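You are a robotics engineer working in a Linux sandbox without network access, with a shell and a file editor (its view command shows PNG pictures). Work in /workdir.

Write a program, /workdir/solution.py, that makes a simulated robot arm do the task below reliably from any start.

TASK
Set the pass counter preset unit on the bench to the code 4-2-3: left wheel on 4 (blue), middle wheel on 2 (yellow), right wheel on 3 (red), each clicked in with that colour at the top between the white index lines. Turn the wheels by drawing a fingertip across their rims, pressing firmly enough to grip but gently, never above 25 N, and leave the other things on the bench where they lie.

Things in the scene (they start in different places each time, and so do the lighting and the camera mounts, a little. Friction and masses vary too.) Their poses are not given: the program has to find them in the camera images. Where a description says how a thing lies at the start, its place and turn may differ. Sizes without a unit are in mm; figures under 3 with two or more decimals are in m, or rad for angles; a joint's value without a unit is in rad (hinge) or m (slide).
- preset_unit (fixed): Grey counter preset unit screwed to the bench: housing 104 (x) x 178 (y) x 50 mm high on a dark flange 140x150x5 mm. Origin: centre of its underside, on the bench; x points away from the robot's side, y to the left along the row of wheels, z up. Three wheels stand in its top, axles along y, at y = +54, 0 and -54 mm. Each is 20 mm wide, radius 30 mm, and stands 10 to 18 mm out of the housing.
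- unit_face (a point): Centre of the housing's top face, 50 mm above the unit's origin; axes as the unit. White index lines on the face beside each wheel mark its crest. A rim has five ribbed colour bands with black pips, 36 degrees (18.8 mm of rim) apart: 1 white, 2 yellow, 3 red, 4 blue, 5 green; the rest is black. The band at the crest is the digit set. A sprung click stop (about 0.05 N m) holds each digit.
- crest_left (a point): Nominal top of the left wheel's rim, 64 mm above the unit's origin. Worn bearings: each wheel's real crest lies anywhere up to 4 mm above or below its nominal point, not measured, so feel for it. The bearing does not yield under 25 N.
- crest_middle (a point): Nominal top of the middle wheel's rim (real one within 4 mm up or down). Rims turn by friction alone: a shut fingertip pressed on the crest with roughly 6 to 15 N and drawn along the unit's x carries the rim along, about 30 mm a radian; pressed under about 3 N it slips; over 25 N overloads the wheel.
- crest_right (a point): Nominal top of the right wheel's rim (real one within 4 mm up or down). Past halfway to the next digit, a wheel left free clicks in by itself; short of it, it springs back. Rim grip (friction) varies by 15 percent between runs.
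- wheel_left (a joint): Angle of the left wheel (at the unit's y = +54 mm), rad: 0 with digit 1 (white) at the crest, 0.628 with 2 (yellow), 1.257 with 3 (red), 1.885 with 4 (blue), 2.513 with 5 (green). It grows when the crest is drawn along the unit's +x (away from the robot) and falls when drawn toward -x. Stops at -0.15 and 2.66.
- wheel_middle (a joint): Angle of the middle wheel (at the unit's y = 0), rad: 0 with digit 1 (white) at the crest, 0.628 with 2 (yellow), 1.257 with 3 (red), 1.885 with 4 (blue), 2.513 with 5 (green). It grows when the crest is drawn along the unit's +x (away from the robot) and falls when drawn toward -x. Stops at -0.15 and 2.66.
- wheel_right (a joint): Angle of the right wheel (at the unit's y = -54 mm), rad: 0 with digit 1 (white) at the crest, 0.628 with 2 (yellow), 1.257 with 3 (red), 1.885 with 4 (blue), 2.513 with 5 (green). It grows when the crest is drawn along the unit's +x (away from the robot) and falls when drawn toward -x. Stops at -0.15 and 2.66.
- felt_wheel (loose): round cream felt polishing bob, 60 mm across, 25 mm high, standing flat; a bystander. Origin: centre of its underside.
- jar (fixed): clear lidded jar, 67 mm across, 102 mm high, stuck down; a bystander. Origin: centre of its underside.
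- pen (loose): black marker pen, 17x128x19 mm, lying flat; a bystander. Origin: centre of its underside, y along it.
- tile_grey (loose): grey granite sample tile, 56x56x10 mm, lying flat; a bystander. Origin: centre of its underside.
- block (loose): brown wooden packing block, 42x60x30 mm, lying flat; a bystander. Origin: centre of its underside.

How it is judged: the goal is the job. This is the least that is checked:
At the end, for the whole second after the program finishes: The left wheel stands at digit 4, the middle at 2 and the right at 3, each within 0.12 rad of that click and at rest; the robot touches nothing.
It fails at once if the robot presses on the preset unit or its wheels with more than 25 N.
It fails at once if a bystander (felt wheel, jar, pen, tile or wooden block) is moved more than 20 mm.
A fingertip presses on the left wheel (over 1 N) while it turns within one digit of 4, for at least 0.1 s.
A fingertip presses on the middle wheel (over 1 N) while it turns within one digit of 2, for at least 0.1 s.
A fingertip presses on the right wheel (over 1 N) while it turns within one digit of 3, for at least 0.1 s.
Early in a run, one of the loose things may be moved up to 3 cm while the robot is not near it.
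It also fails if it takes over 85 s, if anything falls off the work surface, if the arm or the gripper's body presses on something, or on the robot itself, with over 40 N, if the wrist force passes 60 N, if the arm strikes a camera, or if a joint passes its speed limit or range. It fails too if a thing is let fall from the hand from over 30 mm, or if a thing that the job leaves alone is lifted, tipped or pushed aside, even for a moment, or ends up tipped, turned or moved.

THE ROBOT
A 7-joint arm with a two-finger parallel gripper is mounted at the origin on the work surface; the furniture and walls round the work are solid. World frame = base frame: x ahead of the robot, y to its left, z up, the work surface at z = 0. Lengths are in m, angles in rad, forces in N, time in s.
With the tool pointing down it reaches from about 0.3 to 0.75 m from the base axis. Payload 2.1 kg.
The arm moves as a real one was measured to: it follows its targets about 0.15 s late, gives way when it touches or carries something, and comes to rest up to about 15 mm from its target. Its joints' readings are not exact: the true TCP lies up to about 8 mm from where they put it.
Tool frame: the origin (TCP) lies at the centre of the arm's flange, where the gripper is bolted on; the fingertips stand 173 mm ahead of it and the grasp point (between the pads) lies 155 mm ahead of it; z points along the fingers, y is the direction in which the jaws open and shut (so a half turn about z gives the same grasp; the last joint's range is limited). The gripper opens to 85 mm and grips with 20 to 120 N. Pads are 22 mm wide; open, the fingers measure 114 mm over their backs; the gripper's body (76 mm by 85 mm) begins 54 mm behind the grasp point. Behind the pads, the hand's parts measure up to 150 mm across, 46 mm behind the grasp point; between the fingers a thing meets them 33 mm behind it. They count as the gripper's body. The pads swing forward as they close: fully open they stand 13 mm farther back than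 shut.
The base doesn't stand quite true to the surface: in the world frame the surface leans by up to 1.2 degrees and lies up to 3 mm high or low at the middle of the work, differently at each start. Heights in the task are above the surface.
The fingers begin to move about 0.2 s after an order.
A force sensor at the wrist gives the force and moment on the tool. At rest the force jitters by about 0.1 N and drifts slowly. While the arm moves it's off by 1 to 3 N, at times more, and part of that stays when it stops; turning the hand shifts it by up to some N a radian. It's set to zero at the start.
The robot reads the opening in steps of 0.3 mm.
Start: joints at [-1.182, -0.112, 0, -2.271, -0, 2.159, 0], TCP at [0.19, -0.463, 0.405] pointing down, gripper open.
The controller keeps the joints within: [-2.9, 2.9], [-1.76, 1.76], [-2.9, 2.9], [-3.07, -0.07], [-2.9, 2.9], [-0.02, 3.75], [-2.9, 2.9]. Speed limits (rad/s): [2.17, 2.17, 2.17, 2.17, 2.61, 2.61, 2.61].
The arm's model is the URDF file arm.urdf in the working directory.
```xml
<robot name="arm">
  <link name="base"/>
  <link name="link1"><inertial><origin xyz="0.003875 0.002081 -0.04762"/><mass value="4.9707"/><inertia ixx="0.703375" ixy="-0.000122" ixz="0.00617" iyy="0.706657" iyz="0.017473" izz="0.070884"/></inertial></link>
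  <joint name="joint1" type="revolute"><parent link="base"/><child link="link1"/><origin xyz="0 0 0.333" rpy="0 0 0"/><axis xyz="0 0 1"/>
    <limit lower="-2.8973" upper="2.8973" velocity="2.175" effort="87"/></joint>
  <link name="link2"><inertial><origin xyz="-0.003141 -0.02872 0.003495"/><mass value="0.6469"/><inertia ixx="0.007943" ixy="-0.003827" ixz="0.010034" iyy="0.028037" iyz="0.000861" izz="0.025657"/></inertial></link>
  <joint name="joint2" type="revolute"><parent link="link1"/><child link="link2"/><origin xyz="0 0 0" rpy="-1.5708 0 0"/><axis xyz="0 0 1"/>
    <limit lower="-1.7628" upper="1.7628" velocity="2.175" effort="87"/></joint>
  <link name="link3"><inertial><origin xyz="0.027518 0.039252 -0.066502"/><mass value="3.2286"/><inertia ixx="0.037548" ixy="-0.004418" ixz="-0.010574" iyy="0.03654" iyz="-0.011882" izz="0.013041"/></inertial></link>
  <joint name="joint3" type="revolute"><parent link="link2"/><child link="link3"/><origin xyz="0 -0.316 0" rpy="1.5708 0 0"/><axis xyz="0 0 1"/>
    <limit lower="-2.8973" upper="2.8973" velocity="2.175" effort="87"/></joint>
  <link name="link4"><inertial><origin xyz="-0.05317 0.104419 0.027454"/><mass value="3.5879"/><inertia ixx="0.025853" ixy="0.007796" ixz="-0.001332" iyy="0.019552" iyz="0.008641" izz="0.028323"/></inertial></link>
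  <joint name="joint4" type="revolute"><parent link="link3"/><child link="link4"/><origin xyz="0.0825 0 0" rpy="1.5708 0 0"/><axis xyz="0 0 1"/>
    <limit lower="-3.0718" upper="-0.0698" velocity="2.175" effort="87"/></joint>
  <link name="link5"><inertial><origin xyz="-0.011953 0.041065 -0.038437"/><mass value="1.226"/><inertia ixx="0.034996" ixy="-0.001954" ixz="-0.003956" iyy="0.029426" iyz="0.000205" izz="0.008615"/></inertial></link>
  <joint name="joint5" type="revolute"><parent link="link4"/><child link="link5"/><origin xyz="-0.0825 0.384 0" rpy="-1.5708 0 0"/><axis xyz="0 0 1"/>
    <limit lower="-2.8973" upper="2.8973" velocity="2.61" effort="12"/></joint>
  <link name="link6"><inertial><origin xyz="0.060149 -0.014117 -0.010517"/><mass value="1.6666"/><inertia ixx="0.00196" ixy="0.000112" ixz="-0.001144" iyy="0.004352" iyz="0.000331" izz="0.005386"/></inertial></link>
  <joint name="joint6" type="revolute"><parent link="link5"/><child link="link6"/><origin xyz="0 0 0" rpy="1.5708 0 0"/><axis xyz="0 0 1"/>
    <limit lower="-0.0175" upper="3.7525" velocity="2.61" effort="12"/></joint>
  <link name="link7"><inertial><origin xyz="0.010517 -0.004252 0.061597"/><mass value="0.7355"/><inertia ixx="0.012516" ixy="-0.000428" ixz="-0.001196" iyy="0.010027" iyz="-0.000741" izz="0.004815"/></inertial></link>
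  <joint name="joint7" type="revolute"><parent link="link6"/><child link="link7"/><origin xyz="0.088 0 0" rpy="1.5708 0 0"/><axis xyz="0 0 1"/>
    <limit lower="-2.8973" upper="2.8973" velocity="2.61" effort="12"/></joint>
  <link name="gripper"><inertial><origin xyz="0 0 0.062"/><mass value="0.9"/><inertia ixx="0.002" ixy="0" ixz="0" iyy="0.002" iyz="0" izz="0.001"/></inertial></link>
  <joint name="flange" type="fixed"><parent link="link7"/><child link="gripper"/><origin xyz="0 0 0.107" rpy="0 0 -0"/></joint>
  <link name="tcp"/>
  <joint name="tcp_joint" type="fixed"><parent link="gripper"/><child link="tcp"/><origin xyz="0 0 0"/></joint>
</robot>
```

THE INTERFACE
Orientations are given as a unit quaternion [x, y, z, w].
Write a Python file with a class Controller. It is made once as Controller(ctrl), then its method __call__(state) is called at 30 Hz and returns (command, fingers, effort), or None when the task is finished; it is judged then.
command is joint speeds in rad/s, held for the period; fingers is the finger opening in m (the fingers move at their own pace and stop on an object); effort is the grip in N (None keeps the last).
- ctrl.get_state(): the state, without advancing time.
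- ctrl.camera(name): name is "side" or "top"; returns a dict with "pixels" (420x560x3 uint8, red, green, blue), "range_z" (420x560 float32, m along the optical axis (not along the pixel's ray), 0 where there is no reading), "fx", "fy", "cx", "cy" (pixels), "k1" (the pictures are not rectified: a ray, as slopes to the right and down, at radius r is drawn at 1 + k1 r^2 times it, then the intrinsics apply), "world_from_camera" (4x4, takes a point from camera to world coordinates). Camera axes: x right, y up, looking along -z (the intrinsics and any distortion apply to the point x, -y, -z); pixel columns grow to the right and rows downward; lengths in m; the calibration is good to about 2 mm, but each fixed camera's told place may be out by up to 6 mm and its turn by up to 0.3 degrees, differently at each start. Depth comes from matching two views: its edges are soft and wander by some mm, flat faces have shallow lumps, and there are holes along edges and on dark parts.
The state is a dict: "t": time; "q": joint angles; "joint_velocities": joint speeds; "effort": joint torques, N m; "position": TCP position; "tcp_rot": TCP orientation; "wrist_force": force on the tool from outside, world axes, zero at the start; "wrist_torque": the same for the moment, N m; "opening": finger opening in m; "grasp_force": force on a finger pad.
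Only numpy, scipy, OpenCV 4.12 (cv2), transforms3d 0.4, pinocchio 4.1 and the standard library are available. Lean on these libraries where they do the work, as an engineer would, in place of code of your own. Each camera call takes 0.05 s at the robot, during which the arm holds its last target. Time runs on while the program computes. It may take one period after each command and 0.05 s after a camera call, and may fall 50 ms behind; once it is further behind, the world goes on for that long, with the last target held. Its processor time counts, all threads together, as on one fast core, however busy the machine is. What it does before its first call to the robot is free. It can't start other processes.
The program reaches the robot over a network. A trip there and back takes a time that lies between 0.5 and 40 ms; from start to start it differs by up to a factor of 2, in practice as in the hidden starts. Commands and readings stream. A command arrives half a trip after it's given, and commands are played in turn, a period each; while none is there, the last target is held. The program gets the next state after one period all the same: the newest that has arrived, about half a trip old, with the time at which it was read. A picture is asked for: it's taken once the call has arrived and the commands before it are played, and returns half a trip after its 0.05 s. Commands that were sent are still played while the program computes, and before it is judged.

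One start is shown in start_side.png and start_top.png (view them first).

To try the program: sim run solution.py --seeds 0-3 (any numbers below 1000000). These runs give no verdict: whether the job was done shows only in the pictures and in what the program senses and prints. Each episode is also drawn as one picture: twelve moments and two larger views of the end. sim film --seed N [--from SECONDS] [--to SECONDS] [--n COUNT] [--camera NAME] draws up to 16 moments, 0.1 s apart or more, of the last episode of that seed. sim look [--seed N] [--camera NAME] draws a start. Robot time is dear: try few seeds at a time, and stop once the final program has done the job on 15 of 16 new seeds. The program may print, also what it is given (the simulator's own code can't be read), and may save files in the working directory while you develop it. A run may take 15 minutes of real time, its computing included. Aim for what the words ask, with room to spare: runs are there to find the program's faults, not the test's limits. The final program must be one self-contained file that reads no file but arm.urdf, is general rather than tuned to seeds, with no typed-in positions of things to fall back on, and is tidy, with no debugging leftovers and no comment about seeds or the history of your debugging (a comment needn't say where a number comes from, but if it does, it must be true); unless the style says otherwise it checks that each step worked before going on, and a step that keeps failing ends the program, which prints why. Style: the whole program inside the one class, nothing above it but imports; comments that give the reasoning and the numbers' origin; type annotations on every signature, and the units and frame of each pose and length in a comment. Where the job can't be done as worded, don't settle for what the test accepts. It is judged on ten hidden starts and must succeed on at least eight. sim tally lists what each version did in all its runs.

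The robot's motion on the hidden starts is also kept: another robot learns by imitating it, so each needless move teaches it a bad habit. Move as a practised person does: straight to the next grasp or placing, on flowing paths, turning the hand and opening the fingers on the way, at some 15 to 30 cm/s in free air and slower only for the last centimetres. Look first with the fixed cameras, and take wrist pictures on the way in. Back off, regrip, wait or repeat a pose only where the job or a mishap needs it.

View /workdir/start_side.png

View /workdir/start_top.png

```bash
cd /workdir; ls -la; sim --help; sim run --help; sim film --help; sim look --help; nproc; python -V; python -c "import matplotlib"
```

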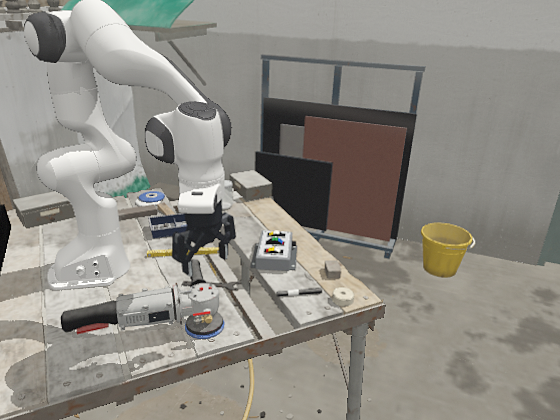

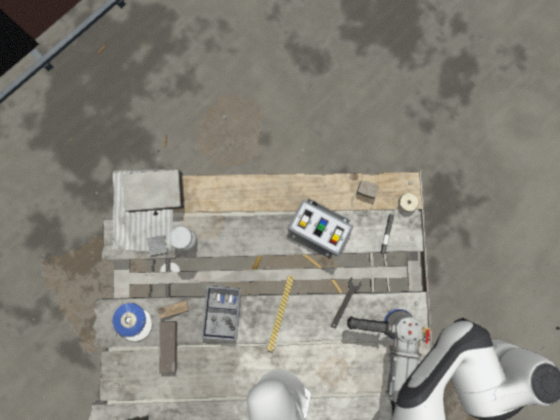

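```text
total 688
drwxr-xr-x  3 agent agent   4096 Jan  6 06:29 .
drwxr-xr-x 23 root  root    4096 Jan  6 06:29 ..
-rw-r--r--  1 agent agent   3558 Jan  1  1970 arm.urdf
drwxr-xr-x  2 agent agent   4096 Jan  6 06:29 pics
-rw-r--r--  1 agent agent 337633 Jan  1  1970 start_side.png
-rw-r--r--  1 agent agent 347871 Jan  1  1970 start_top.png
usage: sim [-h] {run,look,film,tally} ...

positional arguments:
  {run,look,film,tally}

options:
  -h, --help            show this help message and exit
usage: sim run [-h] [--seeds SEEDS] [--film] program

positional arguments:
  program

options:
  -h, --help     show this help message and exit
  --seeds SEEDS
  --film
usage: sim film [-h] [--seed SEED] [--from START] [--to STOP] [--n N]
                [--camera CAMERA]

options:
  -h, --help       show this help message and exit
  --seed SEED
  --from START
  --to STOP
  --n N
  --camera CAMERA
usage: sim look [-h] [--seed SEED] [--camera CAMERA]

options:
  -h, --help       show this help message and exit
  --seed SEED
  --camera CAMERA
4
Python 3.13.15
Traceback (most recent call last):
  File "<string>", line 1, in <module>
    import matplotlib
ModuleNotFoundError: No module named 'matplotlib'
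```

```bash
cd /workdir; mkdir -p data dev; cat > dev/grab.py <<'E'
import numpy as np, pickle, time
class Controller:
    def __init__(self, ctrl):
        self.c=ctrl
    def __call__(self, s):
        d={'s':s,'top':[self.c.camera('top') for _ in range(4)],'side':[self.c.camera('side') for _ in range(2)]}
        n='data/g_%d.pkl'%(time.time()*1000)
        pickle.dump(d,open(n,'wb'))
        print(n,s, self.c.get_state()['t'])
        for k in('top','side'):
            print({a:b for a,b in d[k][0].items() if a not in('pixels','range_z')})
        return None
E
sim run dev/grab.py --seeds 0-5; ls data pics; sim tally
```

```text
seed 0: ran (1.62 s)
  peaks (forces smoothed over 0.04 s; joint_speed as a share of its limit): {'wrist_N': 0.04, 'joint_speed': 0.0}
  printed:
    data/g_1799217014834.pkl {'t': 0.0, 'q': array([-1.18200431e+00, -1.12222659e-01,  1.48749686e-05, -2.27285436e+00,
           -7.00912331e-08,  2.15922466e+00,  1.08336353e-05]), 'joint_velocities': array([-0.00371641, -0.00050987, -0.00290046,  0.0007155 ,  0.0019841 ,
            0.00646905,  0.00046477]), 'effort': array([ -0.11654449, -26.08398488,  -0.21436342,  22.8974885 ,
             0.58496604,   2.57834895,   0.05497235]), 'position': array([ 0.18933286, -0.46216955,  0.40409754]), 'tcp_rot': array([ 8.30383605e-01, -5.57191684e-01, -5.84676397e-04, -3.91273593e-04]), 'wrist_force': array([0., 0., 0.]), 'wrist_torque': array([-0.0025479 , -0.00164808, -0.00383244]), 'grasp_force': 0.0, 'opening': 0.08550500000000001} 0.325
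    {'fx': 435.0157003413523, 'fy': 435.0157003413523, 'cx': 283.3169680820584, 'cy': 209.22469600404142, 'k1': 0.023541700530054187, 'world_from_camera': array([[ 0.00266827,  0.99576796, -0.09186427,  0.43478494],
           [-0.99995271,  0.00179778, -0.00955719,  0.01771343],
           [-0.00935159,  0.09188542,  0.99572567,  1.38047638],
           [ 0.        ,  0.        ,  0.        ,  1.        ]])}
    {'fx': 469.2636009821877, 'fy': 469.2636009821877, 'cx': 277.9497309671859, 'cy': 213.89909048172834, 'k1': 0.049225060175298964, 'world_from_camera': array([[ 0.91901649,  0.19347079, -0.34347889, -0.01259124],
           [-0.39333973,  0.39185578, -0.83170482, -1.32800808],
           [-0.0263164 ,  0.89945433,  0.43622167,  0.77099165],
           [ 0.        ,  0.        ,  0.        ,  1.        ]])}
seed 1: ran (1.62 s)
  peaks (forces smoothed over 0.04 s; joint_speed as a share of its limit): {'wrist_N': 0.04, 'joint_speed': 0.0}
  printed:
    data/g_1799217014352.pkl {'t': 0.0, 'q': array([-1.18199868e+00, -1.12217944e-01,  1.27857707e-06, -2.27286272e+00,
            1.97952138e-06,  2.15924258e+00, -2.81095227e-06]), 'joint_velocities': array([-0.00331646, -0.000403  ,  0.00424394,  0.00314063,  0.00244967,
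            0.00336241,  0.00157716]), 'effort': array([  0.40947939, -26.19946276,   0.36275721,  22.86440452,
             0.59749414,   2.56995465,   0.05305289]), 'position': array([ 0.18932926, -0.46217118,  0.40409298]), 'tcp_rot': array([ 8.30384898e-01, -5.57189761e-01, -5.81762608e-04, -3.91270442e-04]), 'wrist_force': array([0., 0., 0.]), 'wrist_torque': array([ 0.00378189, -0.0086528 ,  0.00256002]), 'grasp_force': 0.0, 'opening': 0.08550500000000001} 0.325
    {'fx': 435.0157003413523, 'fy': 435.0157003413523, 'cx': 283.3169680820584, 'cy': 209.22469600404142, 'k1': 0.023541700530054187, 'world_from_camera': array([[-0.01917581,  0.99850773, -0.05113318,  0.45683576],
           [-0.99979345, -0.01880582,  0.00770709,  0.02389427],
           [ 0.00673399,  0.05127041,  0.9986621 ,  1.37467427],
           [ 0.        ,  0.        ,  0.        ,  1.        ]])}
    {'fx': 469.2636009821877, 'fy': 469.2636009821877, 'cx': 277.9497309671859, 'cy': 213.89909048172834, 'k1': 0.049225060175298964, 'world_from_camera': array([[ 0.92341865,  0.20287321, -0.32579205,  0.01816947],
           [-0.38299294,  0.43227507, -0.81636675, -1.31346286],
           [-0.02478716,  0.87862434,  0.47686987,  0.8163844 ],
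           [ 0.        ,  0.        ,  0.        ,  1.        ]])}
seed 2: ran (1.63 s)
  peaks (forces smoothed over 0.04 s; joint_speed as a share of its limit): {'wrist_N': 0.06, 'joint_speed': 0.0}
  printed:
    data/g_1799217014437.pkl {'t': 0.0, 'q': array([-1.18197862e+00, -1.12215012e-01,  1.89578587e-05, -2.27285409e+00,
           -5.71730315e-06,  2.15924899e+00,  1.70949075e-06]), 'joint_velocities': array([ 0.00248155,  0.00119104,  0.00250635, -0.00298518,  0.00177841,
            0.00105334,  0.00059999]), 'effort': array([ -0.24399338, -26.05508161,  -0.36484591,  22.90590054,
             0.58757523,   2.58180142,   0.04275145]), 'position': array([ 0.18934765, -0.46216697,  0.40409599]), 'tcp_rot': array([ 8.30395315e-01, -5.57174243e-01, -5.79073264e-04, -3.84403002e-04]), 'wrist_force': array([0., 0., 0.]), 'wrist_torque': array([ 0.00095246,  0.00496903, -0.00270632]), 'grasp_force': 0.0, 'opening': 0.08550500000000001} 0.3333
    {'fx': 435.0157003413523, 'fy': 435.0157003413523, 'cx': 283.3169680820584, 'cy': 209.22469600404142, 'k1': 0.023541700530054187, 'world_from_camera': array([[-0.02931668,  0.99526088, -0.09271629,  0.41542328],
           [-0.9993817 , -0.03098594, -0.01661565, -0.00458237],
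           [-0.01940981,  0.09217185,  0.99555392,  1.40085595],
           [ 0.        ,  0.        ,  0.        ,  1.        ]])}
    {'fx': 469.2636009821877, 'fy': 469.2636009821877, 'cx': 277.9497309671859, 'cy': 213.89909048172834, 'k1': 0.049225060175298964, 'world_from_camera': array([[ 0.92400978,  0.179206  , -0.3377738 ,  0.00701903],
           [-0.3819083 ,  0.38919425, -0.83825645, -1.33037547],
           [-0.01876096,  0.90355578,  0.42805955,  0.78021704],
           [ 0.        ,  0.        ,  0.        ,  1.        ]])}
seed 3: ran (1.62 s)
  peaks (forces smoothed over 0.04 s; joint_speed as a share of its limit): {'wrist_N': 0.11, 'joint_speed': 0.0}
  printed:
    data/g_1799217014410.pkl {'t': 0.0, 'q': array([-1.18195846e+00, -1.12224677e-01,  3.28819808e-05, -2.27286426e+00,
            1.13609932e-05,  2.15923922e+00,  3.81221003e-06]), 'joint_velocities': array([ 4.96831958e-04,  1.86940483e-03, -4.87932490e-04, -2.13133193e-03,
           -3.11081911e-04, -2.52993936e-03, -1.94489406e-06]), 'effort': array([ -0.54515243, -26.39060613,  -0.70286682,  22.7729303 ,
             0.57903732,   2.56108147,   0.05915033]), 'position': array([ 0.18936247, -0.46215625,  0.40409534]), 'tcp_rot': array([ 8.30401553e-01, -5.57164941e-01, -5.79832381e-04, -3.92507746e-04]), 'wrist_force': array([0., 0., 0.]), 'wrist_torque': array([-0.00251702, -0.00349911, -0.00535074]), 'grasp_force': 0.0, 'opening': 0.08550500000000001} 0.3167
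    {'fx': 435.0157003413523, 'fy': 435.0157003413523, 'cx': 283.3169680820584, 'cy': 209.22469600404142, 'k1': 0.023541700530054187, 'world_from_camera': array([[-0.0123653 ,  0.99538708, -0.09514025,  0.40791739],
           [-0.99987875, -0.01320929, -0.00824626,  0.00640878],
           [-0.00946496,  0.09502674,  0.99542972,  1.39210529],
           [ 0.        ,  0.        ,  0.        ,  1.        ]])}
    {'fx': 469.2636009821877, 'fy': 469.2636009821877, 'cx': 277.9497309671859, 'cy': 213.89909048172834, 'k1': 0.049225060175298964, 'world_from_camera': array([[ 0.92601937,  0.13073075, -0.35411522, -0.02886594],
           [-0.37499345,  0.4260112 , -0.82334341, -1.32639279],
           [ 0.04322075,  0.89522284,  0.4435178 ,  0.77667419],
           [ 0.        ,  0.        ,  0.        ,  1.        ]])}
seed 4: ran (1.62 s)
  peaks (forces smoothed over 0.04 s; joint_speed as a share of its limit): {'wrist_N': 0.04, 'joint_speed': 0.0}
  printed:
    data/g_1799217028729.pkl {'t': 0.0, 'q': array([-1.18199726e+00, -1.12220809e-01,  3.92479417e-06, -2.27285487e+00,
            3.41139945e-06,  2.15923789e+00, -1.11874814e-05]), 'joint_velocities': array([-0.00109296, -0.00222365, -0.00171826,  0.00025673,  0.00133341,
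           -0.00043348,  0.00016991]), 'effort': array([  0.32291552, -26.32375678,   0.2486918 ,  22.81811789,
             0.58212324,   2.57386388,   0.03762072]), 'position': array([ 0.18933168, -0.46217157,  0.40409755]), 'tcp_rot': array([ 8.30388138e-01, -5.57184937e-01, -5.79012886e-04, -3.89965587e-04]), 'wrist_force': array([0., 0., 0.]), 'wrist_torque': array([ 0.00993856, -0.00713829,  0.01067287]), 'grasp_force': 0.0, 'opening': 0.08550500000000001} 0.325
    {'fx': 435.0157003413523, 'fy': 435.0157003413523, 'cx': 283.3169680820584, 'cy': 209.22469600404142, 'k1': 0.023541700530054187, 'world_from_camera': array([[-0.03276981,  0.99604931, -0.08253436,  0.45238589],
           [-0.99941712, -0.03186583,  0.01224667,  0.02543542],
           [ 0.00956826,  0.08288757,  0.99651297,  1.37389897],
           [ 0.        ,  0.        ,  0.        ,  1.        ]])}
    {'fx': 469.2636009821877, 'fy': 469.2636009821877, 'cx': 277.9497309671859, 'cy': 213.89909048172834, 'k1': 0.049225060175298964, 'world_from_camera': array([[ 0.92401181,  0.1682513 , -0.34335647,  0.00331984],
           [-0.38224964,  0.42842416, -0.81874169, -1.31020814],
           [ 0.00934785,  0.88777488,  0.46018299,  0.82086   ],
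           [ 0.        ,  0.        ,  0.        ,  1.        ]])}
seed 5: ran (1.62 s)
  peaks (forces smoothed over 0.04 s; joint_speed as a share of its limit): {'wrist_N': 0.05, 'joint_speed': 0.0}
  printed:
    data/g_1799217029649.pkl {'t': 0.0, 'q': array([-1.18199040e+00, -1.12219250e-01,  1.17586037e-05, -2.27286222e+00,
            4.64847653e-06,  2.15923007e+00, -1.33044471e-05]), 'joint_velocities': array([-0.00177399, -0.00421981,  0.00195031, -0.00052591,  0.00175966,
           -0.00499767, -0.00226211]), 'effort': array([ -0.17586678, -25.95275116,  -0.28694603,  22.92821483,
             0.58200419,   2.58801494,   0.06032455]), 'position': array([ 0.18933758, -0.46216636,  0.40409276]), 'tcp_rot': array([ 8.30392613e-01, -5.57178256e-01, -5.85917119e-04, -3.94684139e-04]), 'wrist_force': array([0., 0., 0.]), 'wrist_torque': array([-0.00083992,  0.00224821,  0.0036039 ]), 'grasp_force': 0.0, 'opening': 0.08550500000000001} 0.3167
    {'fx': 435.0157003413523, 'fy': 435.0157003413523, 'cx': 283.3169680820584, 'cy': 209.22469600404142, 'k1': 0.023541700530054187, 'world_from_camera': array([[-0.01983419,  0.99481099, -0.09978831,  0.41121466],
           [-0.99968871, -0.02124384, -0.01308356, -0.00326775],
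           [-0.01513555,  0.09949775,  0.99492267,  1.39885345],
           [ 0.        ,  0.        ,  0.        ,  1.        ]])}
    {'fx': 469.2636009821877, 'fy': 469.2636009821877, 'cx': 277.9497309671859, 'cy': 213.89909048172834, 'k1': 0.049225060175298964, 'world_from_camera': array([[ 0.93029445,  0.17955203, -0.31986451,  0.01596483],
           [-0.36591159,  0.39313467, -0.84353651, -1.33795059],
           [-0.02570886,  0.90177946,  0.43143117,  0.76827805],
           [ 0.        ,  0.        ,  0.        ,  1.        ]])}
6 run
data:
g_1799217014352.pkl
g_1799217014410.pkl
g_1799217014437.pkl
g_1799217014834.pkl
g_1799217028729.pkl
g_1799217029649.pkl

pics:
version 1, dev/grab.py: 6 runs, on seeds 0-5; peak wrist force 0 N, highest fall 0 mm, largest shift of a thing to be left alone 0 mm
The program as it stands hasn't run.
```

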